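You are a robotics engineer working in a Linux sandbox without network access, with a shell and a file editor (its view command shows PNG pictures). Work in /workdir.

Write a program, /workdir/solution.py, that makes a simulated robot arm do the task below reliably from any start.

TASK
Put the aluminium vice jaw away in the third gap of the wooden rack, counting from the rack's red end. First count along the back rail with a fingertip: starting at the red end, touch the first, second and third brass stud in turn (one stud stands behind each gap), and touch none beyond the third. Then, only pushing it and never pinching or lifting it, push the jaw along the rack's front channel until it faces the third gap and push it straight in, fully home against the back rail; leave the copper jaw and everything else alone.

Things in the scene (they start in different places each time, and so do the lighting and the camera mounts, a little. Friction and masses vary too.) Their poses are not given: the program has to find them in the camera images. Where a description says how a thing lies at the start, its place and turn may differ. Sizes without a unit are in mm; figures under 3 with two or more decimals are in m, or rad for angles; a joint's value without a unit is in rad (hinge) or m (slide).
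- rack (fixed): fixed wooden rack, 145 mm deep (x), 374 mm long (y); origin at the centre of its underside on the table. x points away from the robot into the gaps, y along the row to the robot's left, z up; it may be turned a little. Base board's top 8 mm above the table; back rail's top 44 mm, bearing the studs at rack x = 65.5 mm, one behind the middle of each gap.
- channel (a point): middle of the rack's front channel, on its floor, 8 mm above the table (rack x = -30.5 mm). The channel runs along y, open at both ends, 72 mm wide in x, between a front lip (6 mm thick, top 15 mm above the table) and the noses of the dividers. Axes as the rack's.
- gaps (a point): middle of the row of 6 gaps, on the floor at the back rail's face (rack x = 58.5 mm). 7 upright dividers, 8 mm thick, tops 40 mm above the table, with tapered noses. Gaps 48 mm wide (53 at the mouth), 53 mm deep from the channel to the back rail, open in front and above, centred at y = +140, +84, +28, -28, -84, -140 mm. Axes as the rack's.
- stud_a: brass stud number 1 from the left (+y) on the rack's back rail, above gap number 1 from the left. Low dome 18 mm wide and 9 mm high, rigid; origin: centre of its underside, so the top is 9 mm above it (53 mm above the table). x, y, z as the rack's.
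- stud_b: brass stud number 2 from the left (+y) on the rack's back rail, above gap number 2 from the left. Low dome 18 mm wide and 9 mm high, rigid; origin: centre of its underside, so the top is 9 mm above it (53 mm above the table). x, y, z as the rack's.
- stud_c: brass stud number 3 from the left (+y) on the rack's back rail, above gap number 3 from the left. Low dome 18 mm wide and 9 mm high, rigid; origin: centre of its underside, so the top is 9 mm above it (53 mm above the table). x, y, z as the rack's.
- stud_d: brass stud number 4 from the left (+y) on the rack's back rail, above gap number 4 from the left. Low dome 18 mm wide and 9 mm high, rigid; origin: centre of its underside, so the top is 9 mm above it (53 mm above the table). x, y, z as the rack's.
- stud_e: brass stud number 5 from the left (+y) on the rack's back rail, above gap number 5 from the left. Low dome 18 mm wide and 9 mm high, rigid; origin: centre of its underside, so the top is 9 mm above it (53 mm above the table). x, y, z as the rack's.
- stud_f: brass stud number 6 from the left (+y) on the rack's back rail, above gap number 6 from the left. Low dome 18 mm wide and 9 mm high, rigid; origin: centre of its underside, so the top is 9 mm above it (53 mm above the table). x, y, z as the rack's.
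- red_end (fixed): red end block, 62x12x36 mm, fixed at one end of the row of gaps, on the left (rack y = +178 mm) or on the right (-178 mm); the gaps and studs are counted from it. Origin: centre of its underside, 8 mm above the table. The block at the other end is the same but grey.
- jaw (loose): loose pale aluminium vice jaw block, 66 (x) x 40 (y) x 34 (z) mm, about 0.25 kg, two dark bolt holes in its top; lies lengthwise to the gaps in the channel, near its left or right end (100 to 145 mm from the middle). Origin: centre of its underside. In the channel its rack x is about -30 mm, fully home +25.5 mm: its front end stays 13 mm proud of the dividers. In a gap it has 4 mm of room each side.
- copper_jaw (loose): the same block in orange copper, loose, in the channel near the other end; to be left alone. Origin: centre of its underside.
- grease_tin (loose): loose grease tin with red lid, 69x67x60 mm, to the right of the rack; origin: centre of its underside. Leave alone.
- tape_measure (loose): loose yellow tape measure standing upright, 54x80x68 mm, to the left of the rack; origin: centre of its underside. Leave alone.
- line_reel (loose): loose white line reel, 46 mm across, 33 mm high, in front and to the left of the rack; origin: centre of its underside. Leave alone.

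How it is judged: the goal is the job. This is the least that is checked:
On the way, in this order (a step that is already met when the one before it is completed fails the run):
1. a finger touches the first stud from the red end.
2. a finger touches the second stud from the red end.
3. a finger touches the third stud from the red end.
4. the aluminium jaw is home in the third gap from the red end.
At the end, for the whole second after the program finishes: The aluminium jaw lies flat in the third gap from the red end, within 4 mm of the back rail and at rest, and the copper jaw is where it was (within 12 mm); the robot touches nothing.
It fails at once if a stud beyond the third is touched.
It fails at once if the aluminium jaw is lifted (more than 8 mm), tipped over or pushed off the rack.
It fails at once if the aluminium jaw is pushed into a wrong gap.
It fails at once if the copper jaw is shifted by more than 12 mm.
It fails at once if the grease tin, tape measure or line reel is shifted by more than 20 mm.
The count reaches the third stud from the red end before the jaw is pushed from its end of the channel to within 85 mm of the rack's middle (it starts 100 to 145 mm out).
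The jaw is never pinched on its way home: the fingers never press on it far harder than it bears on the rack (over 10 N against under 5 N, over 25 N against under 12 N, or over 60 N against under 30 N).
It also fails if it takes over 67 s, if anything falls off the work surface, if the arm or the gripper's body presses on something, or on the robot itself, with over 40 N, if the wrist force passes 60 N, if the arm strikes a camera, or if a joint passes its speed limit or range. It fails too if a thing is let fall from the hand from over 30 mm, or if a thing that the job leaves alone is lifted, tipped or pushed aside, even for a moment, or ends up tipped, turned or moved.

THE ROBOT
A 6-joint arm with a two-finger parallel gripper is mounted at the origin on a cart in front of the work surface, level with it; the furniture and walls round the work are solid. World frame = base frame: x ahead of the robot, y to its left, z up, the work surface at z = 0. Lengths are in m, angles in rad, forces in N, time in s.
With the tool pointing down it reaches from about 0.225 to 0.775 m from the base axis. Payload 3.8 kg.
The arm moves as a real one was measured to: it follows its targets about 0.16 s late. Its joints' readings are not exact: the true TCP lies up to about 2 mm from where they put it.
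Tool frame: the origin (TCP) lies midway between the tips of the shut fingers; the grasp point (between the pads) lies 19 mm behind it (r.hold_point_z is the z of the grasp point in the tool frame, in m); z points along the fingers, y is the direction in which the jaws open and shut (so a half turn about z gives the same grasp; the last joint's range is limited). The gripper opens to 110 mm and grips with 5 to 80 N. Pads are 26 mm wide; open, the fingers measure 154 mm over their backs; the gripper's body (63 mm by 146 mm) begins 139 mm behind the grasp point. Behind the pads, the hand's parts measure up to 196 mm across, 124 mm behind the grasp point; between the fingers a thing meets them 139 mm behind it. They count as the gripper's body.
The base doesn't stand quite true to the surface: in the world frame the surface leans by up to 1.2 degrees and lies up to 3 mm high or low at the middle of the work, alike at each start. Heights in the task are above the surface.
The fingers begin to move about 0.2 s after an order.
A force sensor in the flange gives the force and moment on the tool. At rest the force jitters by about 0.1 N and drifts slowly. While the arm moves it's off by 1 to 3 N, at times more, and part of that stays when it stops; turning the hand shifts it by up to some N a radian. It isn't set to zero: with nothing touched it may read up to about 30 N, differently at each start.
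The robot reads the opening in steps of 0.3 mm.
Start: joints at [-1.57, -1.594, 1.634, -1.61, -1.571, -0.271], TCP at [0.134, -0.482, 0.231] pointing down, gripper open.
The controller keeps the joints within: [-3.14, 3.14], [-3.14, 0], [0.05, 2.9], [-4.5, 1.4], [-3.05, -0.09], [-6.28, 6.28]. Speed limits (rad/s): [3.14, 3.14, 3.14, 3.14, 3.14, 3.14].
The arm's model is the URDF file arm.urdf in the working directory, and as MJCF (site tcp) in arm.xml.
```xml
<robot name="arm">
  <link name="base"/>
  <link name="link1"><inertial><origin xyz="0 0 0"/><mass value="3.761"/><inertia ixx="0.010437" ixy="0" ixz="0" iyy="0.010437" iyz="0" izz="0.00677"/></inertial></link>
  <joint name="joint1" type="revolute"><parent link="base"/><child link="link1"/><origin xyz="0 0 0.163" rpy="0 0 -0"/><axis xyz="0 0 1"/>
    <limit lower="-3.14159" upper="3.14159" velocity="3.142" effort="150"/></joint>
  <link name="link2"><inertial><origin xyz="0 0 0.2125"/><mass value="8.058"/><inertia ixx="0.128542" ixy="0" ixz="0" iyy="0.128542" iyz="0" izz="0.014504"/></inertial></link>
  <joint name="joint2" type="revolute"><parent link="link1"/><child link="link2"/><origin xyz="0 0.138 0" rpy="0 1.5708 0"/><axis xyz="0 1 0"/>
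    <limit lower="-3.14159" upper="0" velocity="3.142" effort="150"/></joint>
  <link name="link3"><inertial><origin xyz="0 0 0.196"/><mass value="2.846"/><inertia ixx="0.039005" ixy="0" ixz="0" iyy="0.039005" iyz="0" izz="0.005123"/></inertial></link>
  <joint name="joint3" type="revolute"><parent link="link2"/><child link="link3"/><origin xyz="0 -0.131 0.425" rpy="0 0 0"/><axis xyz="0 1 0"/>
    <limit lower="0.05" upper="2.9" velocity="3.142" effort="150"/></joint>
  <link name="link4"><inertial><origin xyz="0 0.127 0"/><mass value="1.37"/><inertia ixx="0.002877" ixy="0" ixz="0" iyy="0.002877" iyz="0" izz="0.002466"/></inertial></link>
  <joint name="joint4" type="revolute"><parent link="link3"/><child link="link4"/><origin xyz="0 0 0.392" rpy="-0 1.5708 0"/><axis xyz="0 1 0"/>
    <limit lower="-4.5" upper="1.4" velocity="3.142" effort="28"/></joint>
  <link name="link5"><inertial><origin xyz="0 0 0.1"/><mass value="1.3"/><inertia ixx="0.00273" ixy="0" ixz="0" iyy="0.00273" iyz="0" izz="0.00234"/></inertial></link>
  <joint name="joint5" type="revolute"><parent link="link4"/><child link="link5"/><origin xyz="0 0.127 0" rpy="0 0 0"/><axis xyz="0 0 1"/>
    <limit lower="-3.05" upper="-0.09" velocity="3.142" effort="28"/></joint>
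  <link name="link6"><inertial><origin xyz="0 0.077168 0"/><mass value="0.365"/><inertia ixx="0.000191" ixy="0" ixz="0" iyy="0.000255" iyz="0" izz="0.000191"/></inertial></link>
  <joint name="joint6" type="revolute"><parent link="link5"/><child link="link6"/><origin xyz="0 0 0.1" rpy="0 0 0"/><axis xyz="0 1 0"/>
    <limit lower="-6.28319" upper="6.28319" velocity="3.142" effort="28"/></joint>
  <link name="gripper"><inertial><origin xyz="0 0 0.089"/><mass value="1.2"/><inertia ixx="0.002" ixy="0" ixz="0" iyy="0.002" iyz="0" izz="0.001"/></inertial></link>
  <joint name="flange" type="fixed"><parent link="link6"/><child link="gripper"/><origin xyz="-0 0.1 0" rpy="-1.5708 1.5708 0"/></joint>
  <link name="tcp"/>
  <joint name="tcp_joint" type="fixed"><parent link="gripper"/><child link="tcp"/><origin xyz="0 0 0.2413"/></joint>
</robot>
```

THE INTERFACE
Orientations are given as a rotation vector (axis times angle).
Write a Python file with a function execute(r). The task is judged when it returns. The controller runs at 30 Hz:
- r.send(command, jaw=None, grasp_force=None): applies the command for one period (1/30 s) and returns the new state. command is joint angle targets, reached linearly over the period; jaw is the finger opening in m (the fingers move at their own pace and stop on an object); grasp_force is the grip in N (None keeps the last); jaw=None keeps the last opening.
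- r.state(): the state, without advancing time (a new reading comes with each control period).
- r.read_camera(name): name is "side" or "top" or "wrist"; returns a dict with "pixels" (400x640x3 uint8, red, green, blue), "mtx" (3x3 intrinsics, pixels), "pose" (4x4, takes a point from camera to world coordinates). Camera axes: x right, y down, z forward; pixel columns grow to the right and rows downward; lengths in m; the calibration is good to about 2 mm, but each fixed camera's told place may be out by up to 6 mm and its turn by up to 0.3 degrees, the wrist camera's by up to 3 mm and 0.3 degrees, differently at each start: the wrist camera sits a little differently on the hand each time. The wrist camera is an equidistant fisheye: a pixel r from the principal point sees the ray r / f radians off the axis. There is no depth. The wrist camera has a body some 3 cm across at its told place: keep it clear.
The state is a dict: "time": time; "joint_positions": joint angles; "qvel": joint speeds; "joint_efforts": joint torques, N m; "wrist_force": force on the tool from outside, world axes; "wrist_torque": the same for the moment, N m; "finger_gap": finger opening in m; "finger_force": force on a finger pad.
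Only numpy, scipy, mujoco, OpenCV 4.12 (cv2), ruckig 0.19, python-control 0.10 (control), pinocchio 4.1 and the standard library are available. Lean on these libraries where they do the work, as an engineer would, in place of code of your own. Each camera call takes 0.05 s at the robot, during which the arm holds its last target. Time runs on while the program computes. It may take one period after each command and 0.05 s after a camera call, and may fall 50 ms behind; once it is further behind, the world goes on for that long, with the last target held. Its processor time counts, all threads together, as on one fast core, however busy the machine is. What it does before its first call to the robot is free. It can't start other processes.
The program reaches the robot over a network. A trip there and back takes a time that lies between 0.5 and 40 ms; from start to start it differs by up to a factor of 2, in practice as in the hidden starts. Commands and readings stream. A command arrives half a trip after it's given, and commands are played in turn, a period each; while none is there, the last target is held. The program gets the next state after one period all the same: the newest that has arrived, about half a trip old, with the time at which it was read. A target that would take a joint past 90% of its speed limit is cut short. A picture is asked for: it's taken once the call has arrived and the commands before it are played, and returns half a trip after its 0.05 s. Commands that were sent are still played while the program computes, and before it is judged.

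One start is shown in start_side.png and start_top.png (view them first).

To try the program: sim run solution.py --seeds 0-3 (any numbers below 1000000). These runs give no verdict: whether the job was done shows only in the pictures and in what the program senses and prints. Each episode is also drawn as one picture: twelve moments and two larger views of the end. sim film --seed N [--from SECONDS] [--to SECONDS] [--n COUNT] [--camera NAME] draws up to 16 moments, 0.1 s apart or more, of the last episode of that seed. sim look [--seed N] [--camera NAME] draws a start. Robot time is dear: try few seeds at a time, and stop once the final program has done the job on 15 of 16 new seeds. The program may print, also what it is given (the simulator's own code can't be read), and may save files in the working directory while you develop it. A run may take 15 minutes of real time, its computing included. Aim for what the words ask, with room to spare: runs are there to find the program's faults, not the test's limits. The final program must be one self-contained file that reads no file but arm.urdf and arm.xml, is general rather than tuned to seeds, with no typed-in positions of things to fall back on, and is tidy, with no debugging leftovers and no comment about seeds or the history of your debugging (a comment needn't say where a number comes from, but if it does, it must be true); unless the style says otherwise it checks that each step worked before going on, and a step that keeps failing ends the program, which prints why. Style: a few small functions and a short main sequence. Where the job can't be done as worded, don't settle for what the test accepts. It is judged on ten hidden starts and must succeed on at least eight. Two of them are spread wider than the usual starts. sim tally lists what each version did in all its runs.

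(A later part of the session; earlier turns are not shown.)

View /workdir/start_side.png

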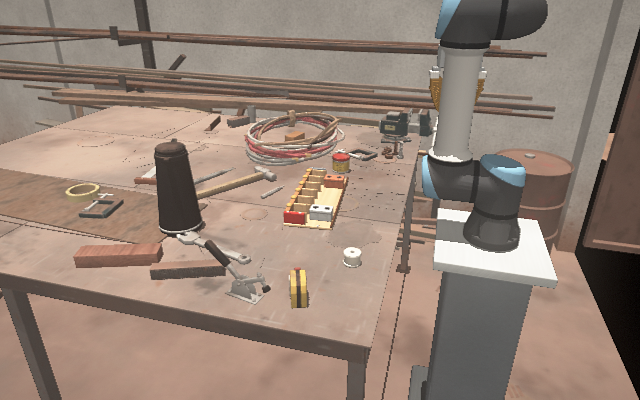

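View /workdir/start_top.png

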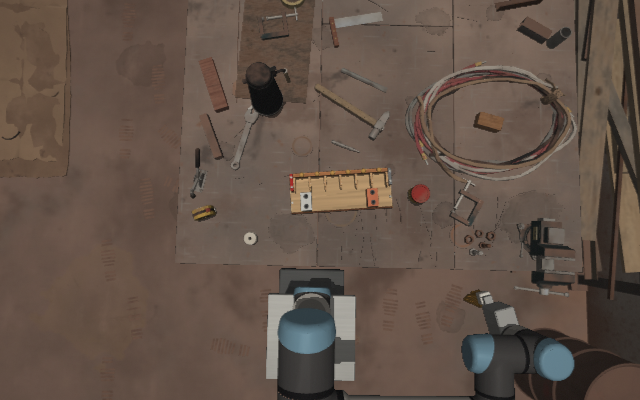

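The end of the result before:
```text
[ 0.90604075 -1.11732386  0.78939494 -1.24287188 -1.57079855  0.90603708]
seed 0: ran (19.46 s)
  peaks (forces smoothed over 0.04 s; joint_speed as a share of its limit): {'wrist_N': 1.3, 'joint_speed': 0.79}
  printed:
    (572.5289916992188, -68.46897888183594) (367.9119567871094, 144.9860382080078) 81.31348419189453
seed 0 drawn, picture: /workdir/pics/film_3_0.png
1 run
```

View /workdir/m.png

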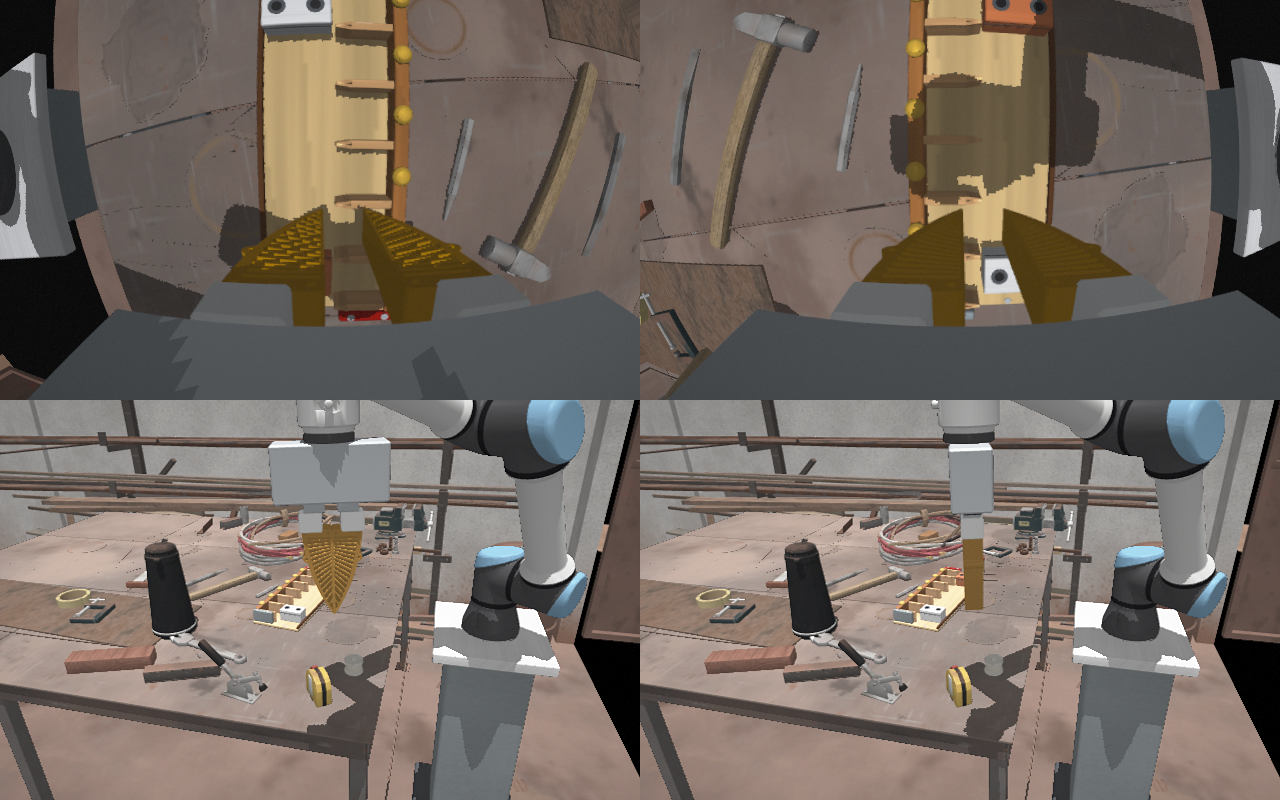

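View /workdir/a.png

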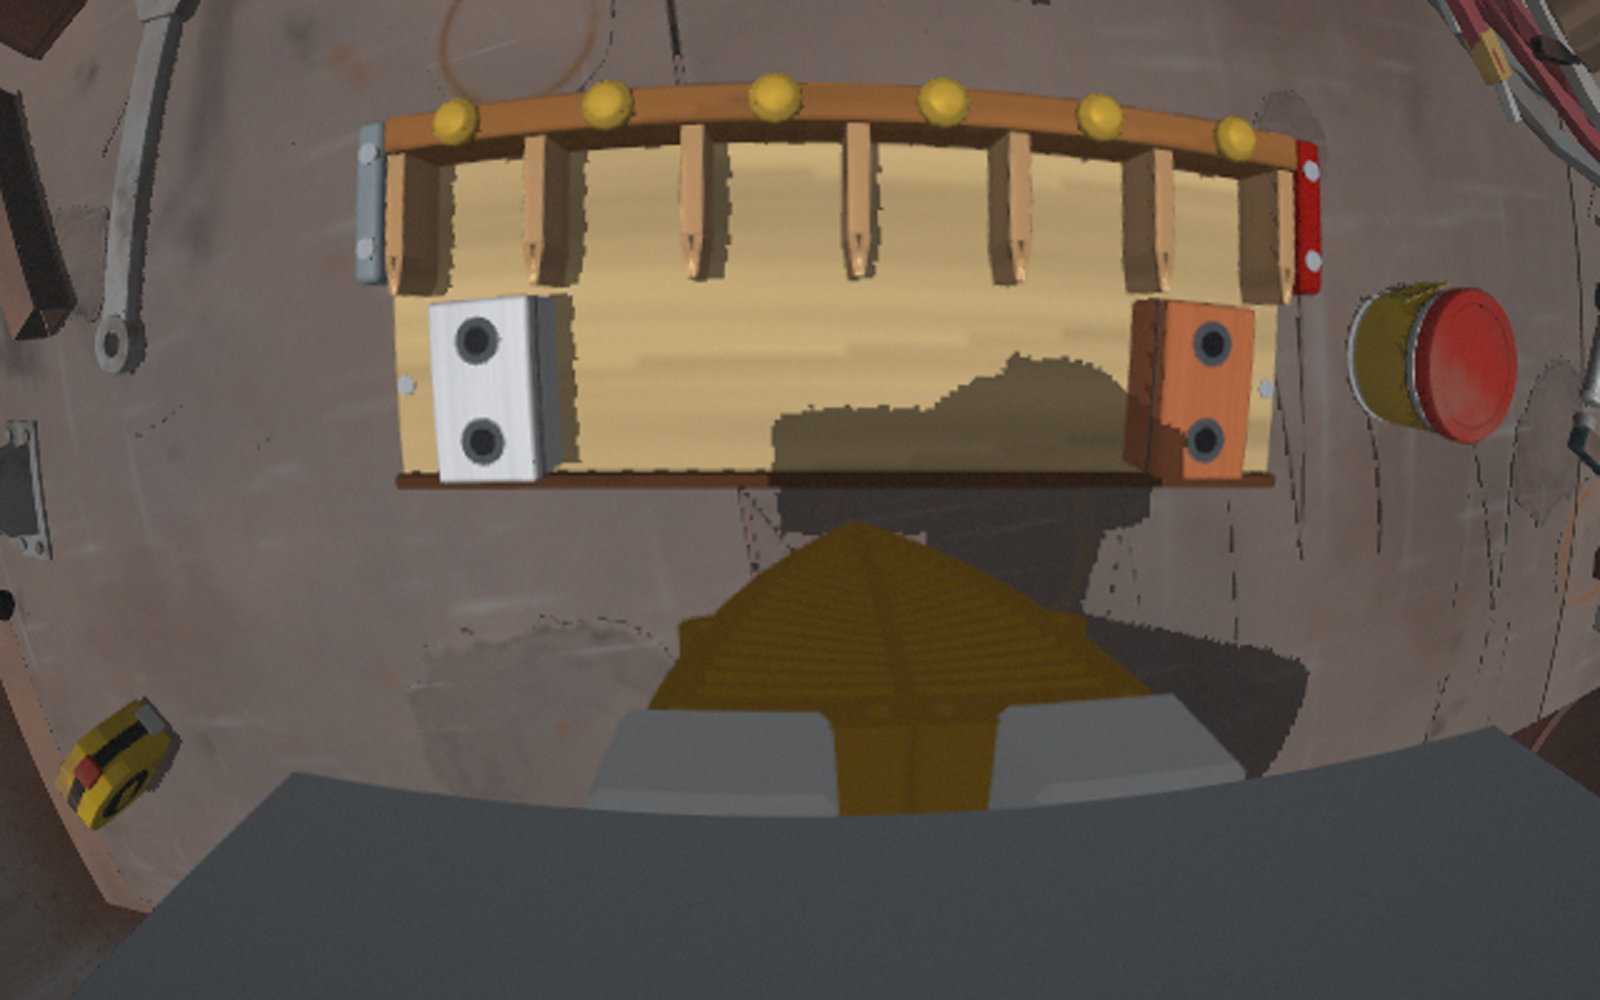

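```bash
cd /workdir; cat > dev/o.py <<'E'
import pickle,cv2,numpy as np
from scipy.spatial.transform import Rotation
o=pickle.load(open('dev/survey0.pkl','rb'))
R=Rotation.from_euler('z',-8.69,degrees=True).as_matrix();t=np.array([.5725,-.0685,0])
def ortho(c,z,s=.00033):
    X,Y=np.meshgrid(np.arange(.09,-.08,-s),np.arange(.2,-.2,-s),indexing='ij')
    P=np.stack([X,Y,X*0+z],-1)@R.T+t
    p=(P-c['pose'][:3,3])@c['pose'][:3,:3];r=np.hypot(p[...,0],p[...,1]);k=np.arctan2(r,p[...,2])/r
    uv=(p[...,:2]*k[...,None]*c['mtx'][0,0]+c['mtx'][:2,2]).astype('f4')
    return cv2.remap(c['pixels'],uv,None,cv2.INTER_CUBIC)[...,::-1]
cv2.imwrite('m.png',np.vstack([ortho(o['a'],.042),ortho(o['b'],.045),ortho(o['c'],.045)]))
for n,pts in dict(a=[(310,39),(340,40),(343,70),(300,130),(350,175),(195,156),(191,136),(191,143),(484,156),(523,86),(148,80),(250,250),(343,220)],c=[(276,171),(276,140),(276,48)]).items():
  for u,v in pts:
    p=o[n]['pixels'][v:v+1,u:u+1];print(n,u,v,p.ravel(),cv2.cvtColor(p,cv2.COLOR_RGB2HSV).ravel())
E
python dev/o.py
```

View /workdir/m.png

```text
a 310 39 [198 159  63] [ 21 174 198]
a 340 40 [135  90  53] [ 14 155 135]
a 343 70 [179 141  97] [ 16 117 179]
a 300 130 [193 167 118] [ 20  99 193]
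a 350 175 [88 77 57] [19 90 88]
a 195 156 [209 210 213] [113   5 213]
a 191 136 [45 46 47] [105  11  47]
a 191 143 [80 85 88] [101  23  88]
a 484 156 [170 102  65] [ 11 158 170]
a 523 86 [137  24  19] [  1 220 137]
a 148 80 [126 135 140] [101  26 140]
a 250 250 [109  99  94] [ 10  35 109]
a 343 220 [72 54 16] [ 20 198  72]
c 276 171 [107  88  39] [ 22 162 107]
c 276 140 [78 55 32] [ 15 150  78]
c 276 48 [222 186  69] [ 23 176 222]
```

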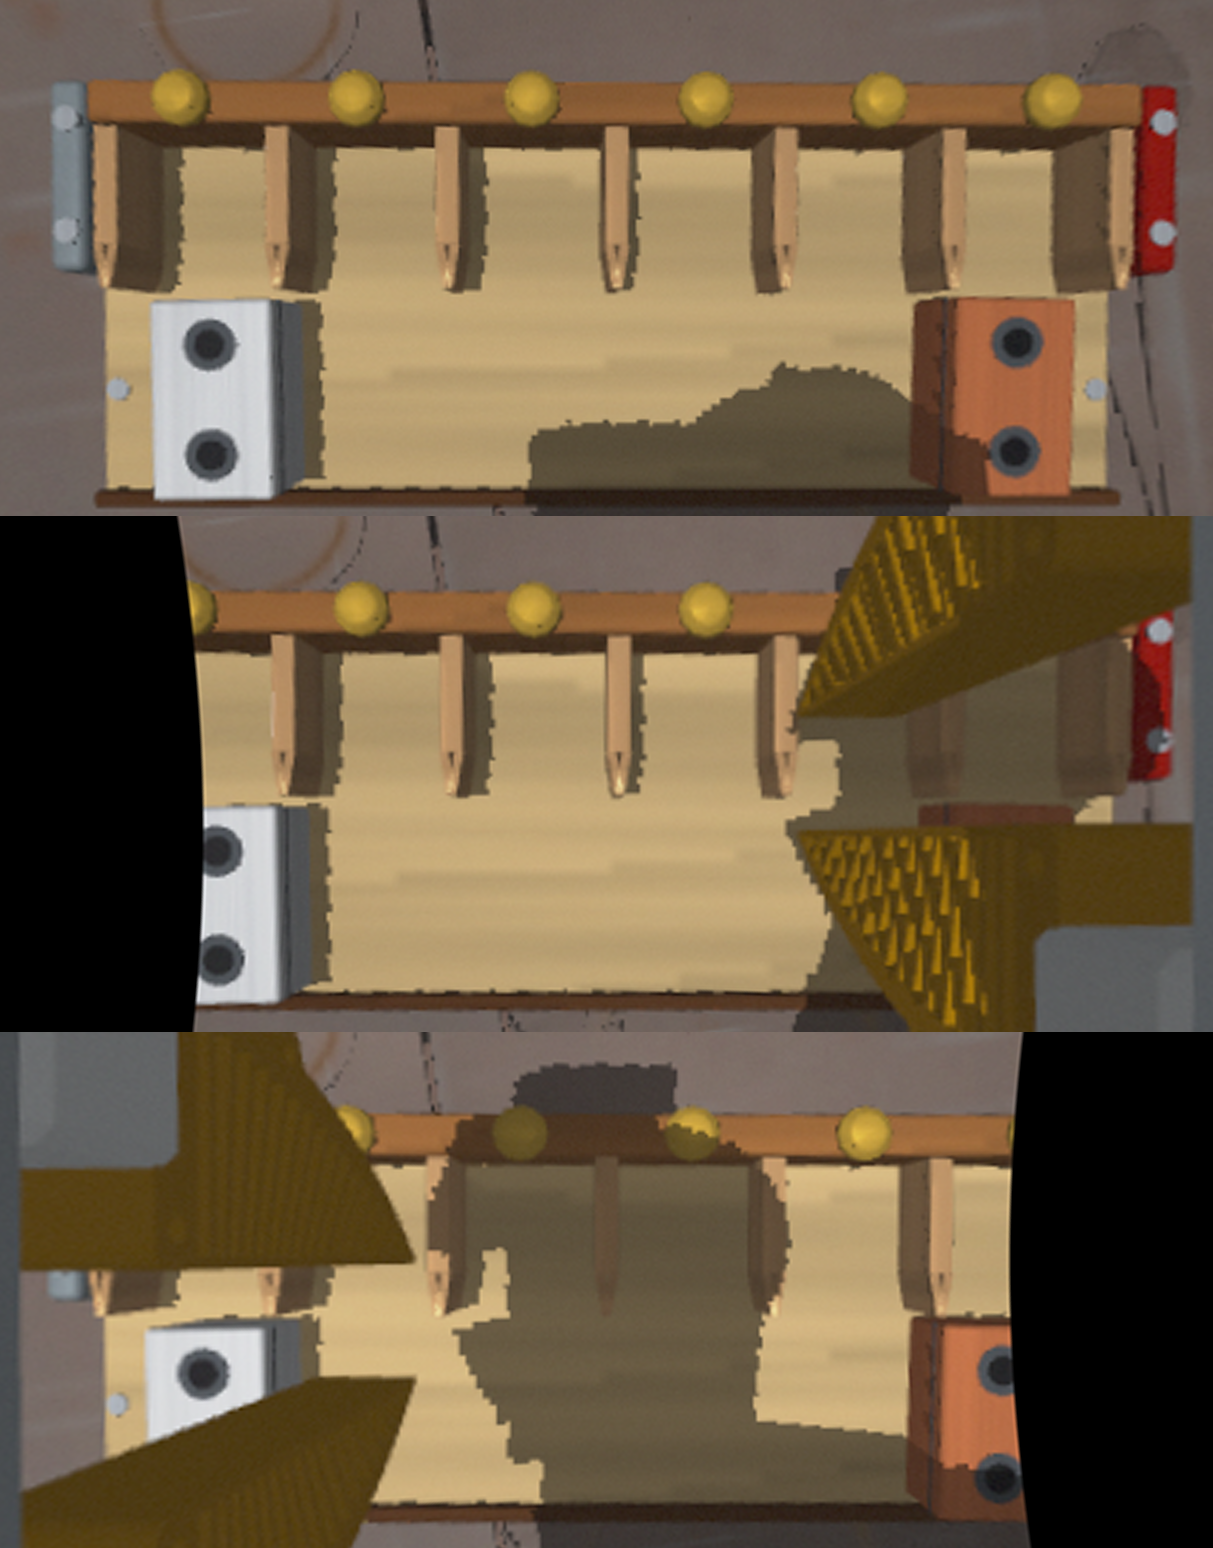

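```bash
cd /workdir; cat > solution.py <<'E'
"""Count three studs from the rack's red end, then push the aluminium jaw into the third gap.

Lengths are in m and, unless said otherwise, in the rack's frame.
"""
import cv2
import mujoco
import numpy as np
from ruckig import InputParameter, Ruckig, Synchronization, Trajectory
from scipy import ndimage
from scipy.optimize import least_squares
from scipy.spatial.transform import Rotation

# Rack and jaw
RACK_SIZE = (0.145, 0.374)
GAP_Y = np.array([0.140, 0.084, 0.028, -0.028, -0.084, -0.140])
STUD_X, STUD_TOP, STUD_RADIUS = 0.0655, 0.053, 0.009
STUD_OUTLINE_Z = 0.046          # height at which a dome's outline appears from above
END_BLOCK_X, END_BLOCK_Y, END_BLOCK_TOP = 0.0415, 0.178, 0.044
JAW_LENGTH, JAW_WIDTH, JAW_TOP = 0.066, 0.040, 0.042
HOLE_SPACING, HOLE_RADII = 0.036, (0.005, 0.0083)
LANE_X = -0.0315                # middle of the channel, a little away from the dividers
HOME_X = 0.0255

# Hand
PERIOD = 1 / 30
PAD_HALF_WIDTH = 0.013
PUSH_OPENING = 0.016            # two fingertips side by side keep the jaw square
STAND_OFF = 0.008
LOOK_Z, TRAVEL_Z, SLIDE_Z, INSERT_Z = 0.095, 0.070, 0.019, 0.023
FAST, PUSH, CREEP = 0.35, 0.04, 0.006                   # m/s
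TOUCH_FORCE, SEAT_FORCE, JAM_FORCE = 3.0, 6.0, 12.0     # N

CELL = 0.0005                   # resolution of the wrist camera's plan views

MODEL = mujoco.MjModel.from_xml_path("arm.xml")
DATA = mujoco.MjData(MODEL)


class StepFailed(Exception):
    """A step of the job did not work; the message says why."""


# ---------------------------------------------------------------- motion

def frame(position, yaw, roll=0.0):
    """4x4 transform from a position and its turns about z and x."""
    pose = np.eye(4)
    pose[:3, :3] = Rotation.from_euler("xz", [roll, yaw]).as_matrix()
    pose[:3, 3] = position
    return pose


def transform(pose, points):
    return np.asarray(points) @ pose[:3, :3].T + pose[:3, 3]


def tool_pose(q):
    DATA.qpos[:] = q
    mujoco.mj_kinematics(MODEL, DATA)
    return DATA.site("tcp").xpos.copy(), DATA.site("tcp").xmat.reshape(3, 3).copy()


def solve_joints(place, q):
    """Joints near q that hold the hand pointing down at world (x, y, z, yaw)."""
    goal = Rotation.from_euler("yz", [np.pi, place[3]]).as_matrix()
    jacobian = np.zeros((6, 6))
    for _ in range(20):
        position, rotation = tool_pose(q)
        error = np.r_[place[:3] - position, cv2.Rodrigues(goal @ rotation.T)[0].ravel()]
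        if np.abs(error).max() < 2e-5:
            return q
        mujoco.mj_comPos(MODEL, DATA)
        mujoco.mj_jacSite(MODEL, DATA, jacobian[:3], jacobian[3:], MODEL.site("tcp").id)
        q = q + np.linalg.solve(jacobian, error)
    raise StepFailed(f"the point {np.round(place[:3], 3)} is out of reach")


class Arm:
    """Straight moves of the fingertips in the rack's frame, and wrist pictures."""

    def __init__(self, robot, rack):
        self.robot, self.rack = robot, rack
        self.q = np.array(robot.state()["joint_positions"])
        self.heading = 0.0                  # where the hand's camera side faces, from rack x
        self.opening = 0.0
        self.camera_shift = np.zeros(3)     # correction to the wrist camera's told place

    def hold(self, seconds=0.4):
        """Let the arm settle; returns the wrist force at rest."""
        states = [self.robot.send(self.q, jaw=self.opening) for _ in range(round(seconds / PERIOD))]
        return np.mean([state["wrist_force"] for state in states[-3:]], axis=0)

    def path(self, point, speed):
        """World (x, y, z, yaw) for each period of a smooth straight move."""
        position, rotation = tool_pose(self.q)
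        yaw = np.arctan2(self.rack[1, 0], self.rack[0, 0]) + self.heading
        task, path = InputParameter(4), Trajectory(4)
        task.current_position = [*position, np.arctan2(-rotation[1, 0], -rotation[0, 0])]
        task.target_position = [*transform(self.rack, point), yaw]
        task.max_velocity = [speed] * 3 + [1.5]
        task.max_acceleration = [min(0.8, 5 * speed)] * 3 + [4.0]
        task.max_jerk = [5.0] * 3 + [25.0]
        task.synchronization = Synchronization.Phase
        Ruckig(4).calculate(task, path)
        return [np.array(path.at_time(min(t, path.duration))[0])
                for t in np.arange(PERIOD, path.duration + PERIOD, PERIOD)]

    def move(self, point, speed=FAST, stop_force=None):
        """Move to a point; returns True if a contact of stop_force ended the move early."""
        resting = self.hold() if stop_force else None
        places = self.path(point, speed)
        if stop_force:
            places += places[-1:] * 8       # keep feeling while the arm catches up
        for place in places:
            self.q = solve_joints(place, self.q)
            state = self.robot.send(self.q, jaw=self.opening)
            if stop_force and np.linalg.norm(state["wrist_force"] - resting) > stop_force:
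                self.q = np.array(state["joint_positions"])
                return True
        return False

    def tip(self):
        return transform(np.linalg.inv(self.rack), tool_pose(self.q)[0])

    def rise(self, height=TRAVEL_Z):
        self.move([*self.tip()[:2], height])

    def look(self):
        self.hold()
        return shifted(self.robot.read_camera("wrist"), self.camera_shift)


# ---------------------------------------------------------------- vision

def shifted(shot, shift):
    """The picture with its camera moved along the camera's own axes."""
    return {**shot, "pose": shot["pose"] @ frame(shift, 0.0)}


def project(shot, rack, points, fisheye=True):
    """Pixels at which points of the rack's frame are seen."""
    ray = transform(np.linalg.inv(shot["pose"]) @ rack, points)
    off_axis = np.hypot(ray[..., :1], ray[..., 1:2]) + 1e-12
    scale = np.arctan2(off_axis, ray[..., 2:]) / off_axis if fisheye else 1 / ray[..., 2:]
    return ray[..., :2] * scale * np.diag(shot["mtx"])[:2] + shot["mtx"][:2, 2]


def plan_view(shot, rack, x_range, y_range, z, cell=CELL, fisheye=True):
    """Resample a picture on a level grid; returns the colours and the grid's points."""
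    x, y = np.meshgrid(np.arange(*x_range, cell), np.arange(*y_range, cell), indexing="ij")
    grid = np.dstack([x, y, np.full_like(x, z)])
    pixels = project(shot, rack, grid, fisheye).astype(np.float32)
    colours = cv2.remap(shot["pixels"].astype(np.float32) + 1, pixels, None,
                        cv2.INTER_LINEAR, borderMode=cv2.BORDER_REPLICATE)
    return colours, grid


def find_discs(image, grid, radii, contrast):
    """Centres of the round spots that stand out from their surround by about `contrast`."""
    smooth = cv2.GaussianBlur(image, (0, 0), 1.5)
    slope = np.array(np.gradient(smooth))
    slope /= np.hypot(*slope) + 0.1 * contrast      # so that hard shadows don't dominate
    reach = round(max(radii) / CELL) + 3
    offsets = np.mgrid[-reach:reach + 1, -reach:reach + 1]
    distance = np.hypot(*offsets)
    rings = sum(np.exp(-0.5 * (distance - radius / CELL) ** 2) for radius in radii)
    inward = -offsets / np.maximum(distance, 1) * rings / rings.sum()
    score = sum(cv2.filter2D(s, -1, k, borderType=cv2.BORDER_CONSTANT) for s, k in zip(slope, inward))
    labels, count = ndimage.label(score > 0.35)
    spots = [labels == label for label in range(1, count + 1)]
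    centres = [np.average(grid[spot], axis=0, weights=(score[spot] - 0.35) ** 2)
               for spot in spots if score[spot].max() > 0.45]
    return np.reshape(centres, (-1, 3))


def find_rack(shot):
    """Rough world pose of the rack: the best rack-sized yellow patch in the top picture."""
    cell, best = 0.003, (0.0, None)
    colours, grid = plan_view(shot, np.eye(4), (0.1, 1.0), (-0.65, 0.65), 0.02, cell, fisheye=False)
    yellow = colours[..., :2].min(axis=2) - colours[..., 2]
    x, y = np.mgrid[-60:61, -80:81] * cell
    for yaw in np.radians(np.arange(-35, 35.1, 1.25)):
        board = ((np.abs(x * np.cos(yaw) + y * np.sin(yaw)) < RACK_SIZE[0] / 2)
                 & (np.abs(y * np.cos(yaw) - x * np.sin(yaw)) < RACK_SIZE[1] / 2))
        match = cv2.matchTemplate(yellow, board.astype(np.float32), cv2.TM_CCOEFF_NORMED)
        _, score, _, (column, row) = cv2.minMaxLoc(cv2.GaussianBlur(match, (0, 0), 2))
        if score > best[0]:
            best = score, frame([*grid[row + 60, column + 80, :2], 0.0], yaw)
    if best[0] < 0.5:
        raise StepFailed("the top camera does not see the rack")
    return best[1]


def find_studs(shot, rack, at_least, tolerance):
    """Where the studs are seen, and where the same studs belong on the rack."""
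    colours, grid = plan_view(shot, rack, (0.025, 0.105), (-0.18, 0.18), STUD_OUTLINE_Z)
    brass = colours @ np.float32([-1, 2, -1]) / colours.sum(axis=2)
    seen = find_discs(brass, grid, [STUD_RADIUS], contrast=0.1)
    studs = np.array([[STUD_X, y, STUD_OUTLINE_Z] for y in GAP_Y])
    nearest = studs[np.abs(seen[:, 1:2] - GAP_Y).argmin(axis=1)]
    close = np.linalg.norm(seen - nearest, axis=1) < tolerance
    if close.sum() < at_least:
        raise StepFailed(f"the wrist camera sees only {close.sum()} studs")
    return seen[close], nearest[close]


def fit_rack(shots, rack, at_least):
    """Rack pose and sideways wrist camera shift that best explain the studs in the pictures."""
    sightings = [(shot, *find_studs(shot, rack, at_least, 0.027)) for shot in shots]

    def unpack(p):
        return rack @ frame(p[:3], p[3], p[4]), np.r_[p[5:], 0.0]

    def misfit(p):
        pose, shift = unpack(p)
        return np.concatenate([project(shifted(shot, shift), pose, studs) - project(shot, rack, seen)
                               for shot, seen, studs in sightings]).ravel()

    spread = np.array([0.1, 0.1, 0.03, 0.5, 0.1, 0.01, 0.01])
    best = least_squares(lambda p: np.r_[misfit(p), p / spread], np.zeros(7), x_scale=spread).x
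    if np.abs(misfit(best)).max() > 3:
        raise StepFailed("the studs seen do not fit the rack's shape")
    return unpack(best)


def find_red_side(shot, rack):
    """+1 if the red end block is on the left, -1 if it is on the right."""
    redness = []
    for y in (END_BLOCK_Y, -END_BLOCK_Y):
        colours, _ = plan_view(shot, rack, (END_BLOCK_X - 0.012, END_BLOCK_X + 0.012),
                               (y - 0.003, y + 0.003), END_BLOCK_TOP)
        redness.append(np.median(colours[..., 0] / colours.sum(axis=2)))
    if abs(redness[0] - redness[1]) < 0.15:
        raise StepFailed("cannot tell which end of the rack is red")
    return 1 if redness[0] > redness[1] else -1


def find_jaw(shot, rack):
    """The aluminium jaw's (x, y), from its bolt holes, measured against the studs in view."""
    colours, grid = plan_view(shot, rack, (-0.07, 0.06), (-0.175, 0.175), JAW_TOP)
    holes = find_discs(-np.log(colours.sum(axis=2)), grid, HOLE_RADII, contrast=0.5)
    distances = np.linalg.norm(holes[:, None] - holes, axis=2)
    for pair in np.argwhere(np.triu(np.abs(distances - HOLE_SPACING) < 0.003)):
        middle = holes[pair].mean(axis=0)
        row, column = ((middle - grid[0, 0])[:2] / CELL).astype(int)
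        red, _, blue = colours[row - 8:row + 8, column - 8:column + 8].mean(axis=(0, 1))
        if blue > 0.7 * red:
            seen, studs = find_studs(shot, rack, 1, 0.006)
            return (middle - np.median(seen - studs, axis=0))[:2]
    raise StepFailed("the wrist camera does not see the aluminium jaw")


# ---------------------------------------------------------------- the job

def survey(arm):
    """Measure the rack from two turns of the hand; returns the red side and the jaw's place."""
    arm.move([-0.08, 0.0, arm.tip()[2]])
    arm.move([-0.08, 0.0, LOOK_Z])
    front = arm.look()
    arm.rack, _ = fit_rack([front], arm.rack, at_least=5)
    jaw_side = np.sign(find_jaw(front, arm.rack)[1])
    arm.heading = -jaw_side * np.pi / 2
    arm.move([0.0, 0.075 * jaw_side, LOOK_Z])
    arm.rack, arm.camera_shift = fit_rack([front, arm.look()], arm.rack, at_least=3)
    front = shifted(front, arm.camera_shift)
    return find_red_side(front, arm.rack), find_jaw(front, arm.rack)


def touch_stud(arm, y):
    """Lower the shut fingertips until they feel the stud, which stands above the rail."""
    for _ in range(2):
        arm.move([STUD_X, y, STUD_TOP + 0.010])
        felt = arm.move([STUD_X, y, STUD_TOP - 0.006], CREEP, TOUCH_FORCE)
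        height = arm.tip()[2]
        arm.rise()
        if felt and abs(height - STUD_TOP) < 0.006:
            return height
    raise StepFailed(f"did not feel the stud at rack y = {y:+.3f} m")


def lower_beside_jaw(arm, point):
    arm.opening = PUSH_OPENING
    arm.move([*point[:2], TRAVEL_Z])
    if arm.move(point, PUSH, SEAT_FORCE):
        arm.rise()
        raise StepFailed("the fingers met something on the way down beside the jaw")


def slide_to_gap(arm, jaw, gap_y):
    """Push the jaw along the channel until it faces the gap; returns where it then lies."""
    side = np.sign(jaw[1] - gap_y)
    reach = JAW_WIDTH / 2 + PAD_HALF_WIDTH
    arm.heading = -side * np.pi / 2
    lower_beside_jaw(arm, [jaw[0], jaw[1] + side * (reach + STAND_OFF), SLIDE_Z])
    tip_y = gap_y + side * (reach + 0.006)      # stop short, then measure what is left
    for _ in range(4):
        arm.move([LANE_X, tip_y, SLIDE_Z], PUSH, JAM_FORCE)
        jaw = find_jaw(arm.look(), arm.rack)
        if side * (jaw[1] - gap_y) < 0.001:
            break
        tip_y = arm.tip()[1] + gap_y - jaw[1]
    arm.move(arm.tip() + [0.0, side * STAND_OFF, 0.0])
    jaw = find_jaw(arm.look(), arm.rack)
    arm.rise()
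    if abs(jaw[1] - gap_y) > 0.0035:
        raise StepFailed(f"the jaw stopped {abs(jaw[1] - gap_y) * 1000:.0f} mm beside the gap")
    return jaw


def push_home(arm, jaw, gap_y):
    """Push the jaw straight in until the back rail is felt, and check that it lies there."""
    reach = JAW_LENGTH / 2 + PAD_HALF_WIDTH
    arm.heading = 0.0
    lower_beside_jaw(arm, [jaw[0] - reach - STAND_OFF, jaw[1], INSERT_Z])
    for _ in range(3):
        if not arm.move([HOME_X - reach - 0.005, gap_y, INSERT_Z], PUSH, JAM_FORCE):
            arm.move([HOME_X - reach + 0.006, gap_y, INSERT_Z], CREEP, SEAT_FORCE)
        arm.move(arm.tip() - [STAND_OFF, 0.0, 0.0])
        jaw = find_jaw(arm.look(), arm.rack)
        if abs(jaw[0] - HOME_X) < 0.002 and abs(jaw[1] - gap_y) < 0.006:
            return
    raise StepFailed(f"the jaw stays {(HOME_X - jaw[0]) * 1000:.0f} mm short of the back rail")


def execute(r):
    try:
        arm = Arm(r, find_rack(r.read_camera("top")))
        red_side, jaw = survey(arm)
        counted = red_side * GAP_Y[:3]
        heights = [touch_stud(arm, y) for y in counted]
        arm.rack[2, 3] += np.median(heights) - STUD_TOP
        jaw = slide_to_gap(arm, jaw, counted[-1])
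        push_home(arm, jaw, counted[-1])
        arm.rise(LOOK_Z)
        arm.hold()
        print("Done: the jaw is home in the third gap from the red end.")
    except StepFailed as reason:
        print(f"Stopped: {reason}.")
E
cat > dev/t.py <<'E'
import sys;sys.path.insert(0,'.')
from solution import *
import pickle,time
np.set_printoptions(precision=4,suppress=True)
o=pickle.load(open('dev/survey0.pkl','rb'))
t=time.process_time()
R=find_rack(o['top']);print(R,time.process_time()-t)
R,s=fit_rack([o['a']],R,6);print(R,s,find_red_side(o['a'],R))
t=time.process_time();print(find_jaw(o['a'],R),time.process_time()-t)
for p in('ab','ac','bc'):
    R2,s=fit_rack([o[k] for k in p],R,3);print(p,R2[:3,3],R2[1,0],R2[2,1],s)
    for k in 'abc':
        a,b=find_studs(shifted(o[k],s),R2,1,.027);print(k,((a-b)[:,:2]*1000).round(1).tolist())
E
python dev/t.py
```

```text
[[ 0.9884  0.1521  0.      0.571 ]
 [-0.1521  0.9884 -0.     -0.068 ]
 [-0.      0.      1.      0.    ]
 [ 0.      0.      0.      1.    ]] 0.09893414899999997
[[ 0.9883  0.1523 -0.0015  0.5618]
 [-0.1523  0.9883 -0.0095 -0.0699]
 [-0.      0.0096  1.      0.0031]
 [ 0.      0.      0.      1.    ]] [-0.     -0.0002  0.    ] -1
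[-0.0312  0.1321] 0.049157479999999865
ab [ 0.5637 -0.0692  0.0026] -0.15256747703526835 0.008085909465138187 [-0.001 -0.002  0.   ]
a [[-0.0, 0.1], [-0.1, -0.1], [-0.0, -0.1], [0.1, 0.0], [-0.0, 0.0], [0.0, 0.1]]
b [[0.1, 0.0], [-0.0, 0.1], [0.0, 0.0], [-0.1, -0.2]]
c [[0.3, 0.5], [0.4, 0.4], [0.4, 0.5]]
ac [ 0.5641 -0.0692  0.0027] -0.15219454497813031 0.00942168601146454 [-0.0011 -0.0024  0.    ]
a [[0.0, 0.1], [-0.1, -0.0], [-0.0, -0.0], [0.0, 0.0], [-0.0, -0.0], [0.0, -0.0]]
b [[-0.5, 0.5], [-0.5, 0.5], [-0.5, 0.4], [-0.6, 0.1]]
c [[0.1, -0.1], [0.0, 0.1], [-0.1, 0.1]]
bc [ 0.5639 -0.0691  0.0027] -0.15284302809815364 0.0034714623470271347 [-0.0009 -0.0022  0.    ]
a [[-0.2, 0.1], [-0.1, -0.3], [-0.0, -0.5], [0.1, -0.5], [0.1, -0.4], [0.2, -0.1]]
b [[-0.0, 0.0], [-0.0, 0.0], [0.0, 0.0], [0.0, -0.1]]
c [[0.0, -0.0], [0.0, 0.0], [-0.1, 0.0]]
```

```bash
cd /workdir; cat > dev/hook.py <<'E'

import pickle as _p
np.set_printoptions(precision=1,suppress=True)
_L=dict(st=[],shots=[],mv=[]);_ex=execute;_mv=Arm.move;_fj=find_jaw
class _R:
    def __init__(s,r):s.r=r
    def state(s):return s.r.state()
    def send(s,q,**k):
        st=s.r.send(q,**k);_L['st'].append((q.copy(),st));return st
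    def read_camera(s,n):
        c=s.r.read_camera(n);_L['shots'].append(c);return c
def _move(a,p,speed=FAST,stop_force=None):
    i=len(_L['st']);h=_mv(a,p,speed,stop_force);_L['rack']=a.rack.copy();_L['shift']=a.camera_shift
    _L['mv'].append((i,len(_L['st']),speed,stop_force,h))
    if stop_force:print('t%.1f'%a.robot.state()['time'],'to',np.array(p)*1e3,'HIT '+str(a.tip()*1e3) if h else '')
    return h
Arm.move=_move
def find_jaw(s,r):
    j=_fj(s,r);print('   jaw',j*1e3);return j
def execute(r):
    try:_ex(_R(r))
    finally:
        n='dev/log_%05d.pkl'%(int(abs(_L['shots'][0]['pose'][0,3])*1e8)%100000)
        print(n,_L['rack'][:3,3]*1e3,round(np.degrees(_L['rack'][1,0]),1),_L['shift']*1e3);_p.dump(_L,open(n,'wb'))
E
cat > dev/plot.py <<'E'
import sys;sys.path.insert(0,'.')
from solution import *
import pickle,matplotlib;matplotlib.use('Agg');import matplotlib.pyplot as P
L=pickle.load(open(sys.argv[1],'rb'));I=np.linalg.inv(L['rack'])
t=np.array([s['time'] for q,s in L['st']]);F=np.array([s['wrist_force'] for q,s in L['st']])
c=np.array([transform(I,tool_pose(q)[0]) for q,s in L['st']]);m=np.array([transform(I,tool_pose(s['joint_positions'])[0]) for q,s in L['st']])
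f,a=P.subplots(3,figsize=(16,10),sharex=True)
a[0].plot(t,(F-F[0])@L['rack'][:3,:3]);a[1].plot(t,c*1e3,':');a[1].set_prop_cycle(None);a[1].plot(t,m*1e3);a[1].set_ylim(-200,200);a[2].plot(t,[s['finger_gap']*1e3 for q,s in L['st']],t,[s['finger_force'] for q,s in L['st']]);a[2].set_ylim(-1,50)
for x in a:x.grid()
P.tight_layout();P.savefig('m.png')
E
cat solution.py dev/hook.py > dev/run.py; sim run dev/run.py --seeds 0; python dev/plot.py $(ls -t dev/log*|head -1)
```

View /workdir/m.png

```text
seed 0: ran (41.62 s, 0.12 s of it while the program computed)
  peaks (forces smoothed over 0.04 s; joint_speed as a share of its limit): {'wrist_N': 10.12, 'joint_speed': 0.52}
  printed:
       jaw [-31.1 132.1]
       jaw [-31.  131.9]
    t9.6 to [  65.5 -140.    47. ] HIT [  65.6 -140.    50.3]
    t13.7 to [ 65.5 -84.   47. ] HIT [ 65.6 -84.   50.1]
    t17.9 to [ 65.5 -28.   47. ] HIT [ 65.7 -28.   49.6]
    t21.9 to [-31.  172.9  19. ] 
    t26.8 to [-31.5  11.   19. ] 
       jaw [-34.3 -21.3]
    t28.4 to [-31.5   4.3  19. ] 
       jaw [-34.4 -28.1]
       jaw [-34.4 -28. ]
    t34.1 to [-88.4 -28.   23. ] 
    t36.5 to [-25.5 -28.   23. ] 
    t38.2 to [-14.5 -28.   23. ] HIT [-19.9 -28.   22.8]
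       jaw [ 24.7 -28.9]
    Done: the jaw is home in the third gap from the red end.
    dev/log_12184.pkl [564.  -69.    0.2] -8.7 [-1.1 -2.4  0. ]
seed 0 drawn, picture: /workdir/pics/film_4_0.png
1 run
```

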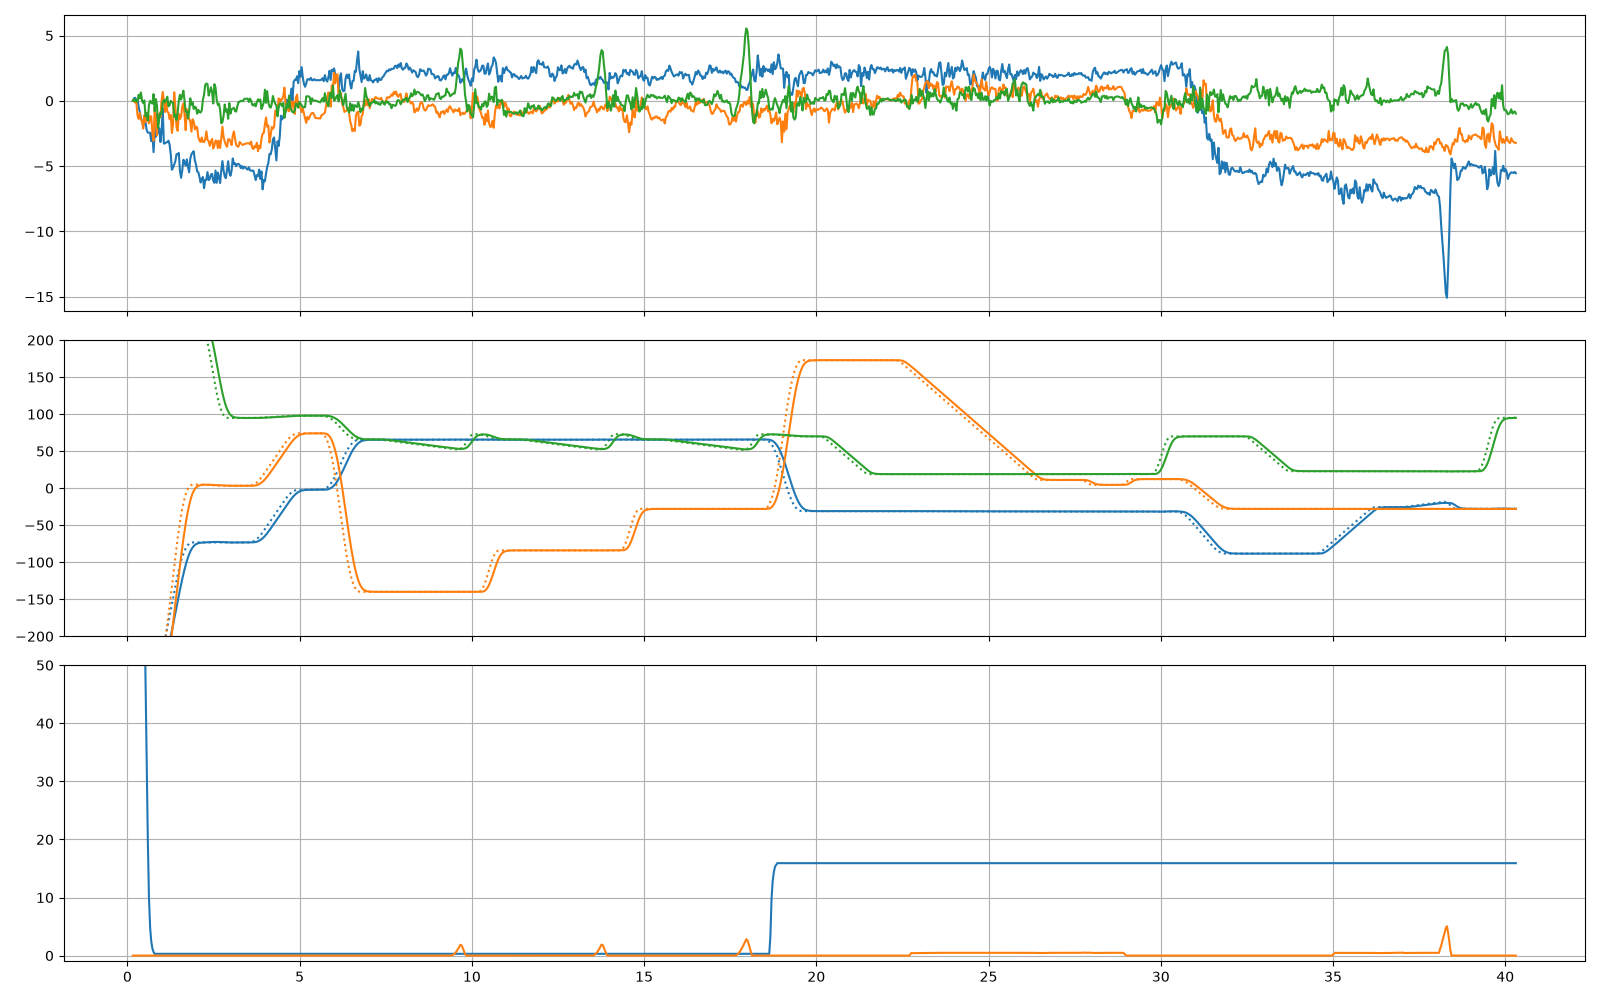

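View /workdir/pics/film_4_0.png

```bash
cd /workdir; python -c "
import pickle,cv2,numpy as np
L=pickle.load(open('dev/log_12184.pkl','rb'));S=[s['pixels'][...,::-1] for s in L['shots']]
cv2.imwrite('a.png',np.vstack([np.hstack(S[2:4]),np.hstack(S[-2:])]))
for q,s in L['st']:
  if 9.3<s['time']<9.9 or 38<s['time']<38.5: print(round(s['time'],2),round(s['finger_force'],2),s['wrist_force'].round(1))
"
```

View /workdir/a.png

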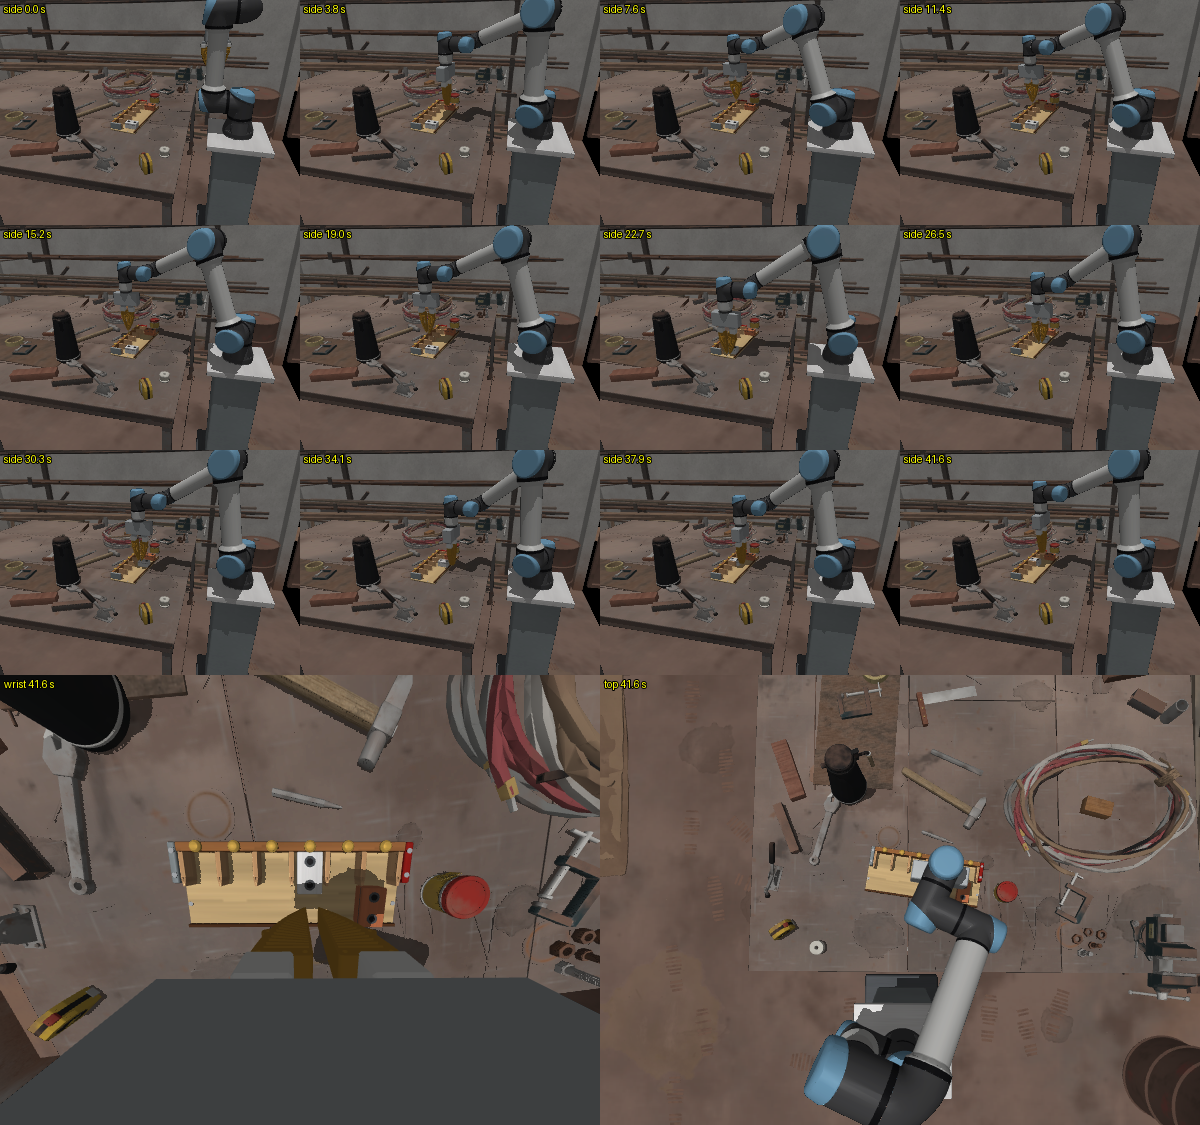

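```text
9.33 0.0 [  7.9  10.2 -17.8]
9.37 0.0 [  8.3  10.2 -18. ]
9.4 0.02 [  7.9  10.1 -18. ]
9.43 0.08 [  7.7  10.  -17.9]
9.47 0.18 [  7.9   9.8 -17.8]
9.5 0.34 [  7.9  10.  -17.8]
9.53 0.56 [  8.3   9.9 -17.4]
9.57 0.83 [  7.8  10.  -16.4]
9.6 1.15 [  7.7   9.9 -15.5]
9.63 1.51 [  7.6  10.1 -15.1]
9.67 1.86 [  7.1   9.7 -14.4]
9.7 1.77 [  7.3   9.7 -14.5]
9.73 1.35 [  7.4   9.8 -15.6]
9.77 0.84 [  7.1   9.8 -16.5]
9.8 0.31 [  7.9   9.7 -17.9]
9.83 0.01 [  8.2   9.9 -18.5]
9.87 0.0 [  7.7  10.  -19.2]
38.01 0.47 [ -1.6   9.1 -17.9]
38.04 0.47 [ -1.7   9.2 -17.7]
38.08 0.47 [ -1.8   9.2 -17.9]
38.11 1.1 [ -2.6   9.  -17.3]
38.14 1.74 [ -4.1   9.3 -17.1]
38.17 2.48 [ -5.3   9.1 -16.3]
38.21 3.22 [ -6.5   9.3 -15.5]
38.24 3.97 [ -7.9   9.2 -14.6]
38.27 4.72 [ -9.2   9.9 -14.5]
38.31 5.06 [ -9.5   9.9 -14.3]
38.34 3.92 [ -7.4   9.4 -14.9]
38.38 2.55 [ -4.7   8.7 -16.7]
38.41 0.92 [ -1.4   8.  -18.5]
38.44 0.0 [  1.    8.1 -18.3]
38.48 0.0 [  0.7   8.5 -18.5]
```

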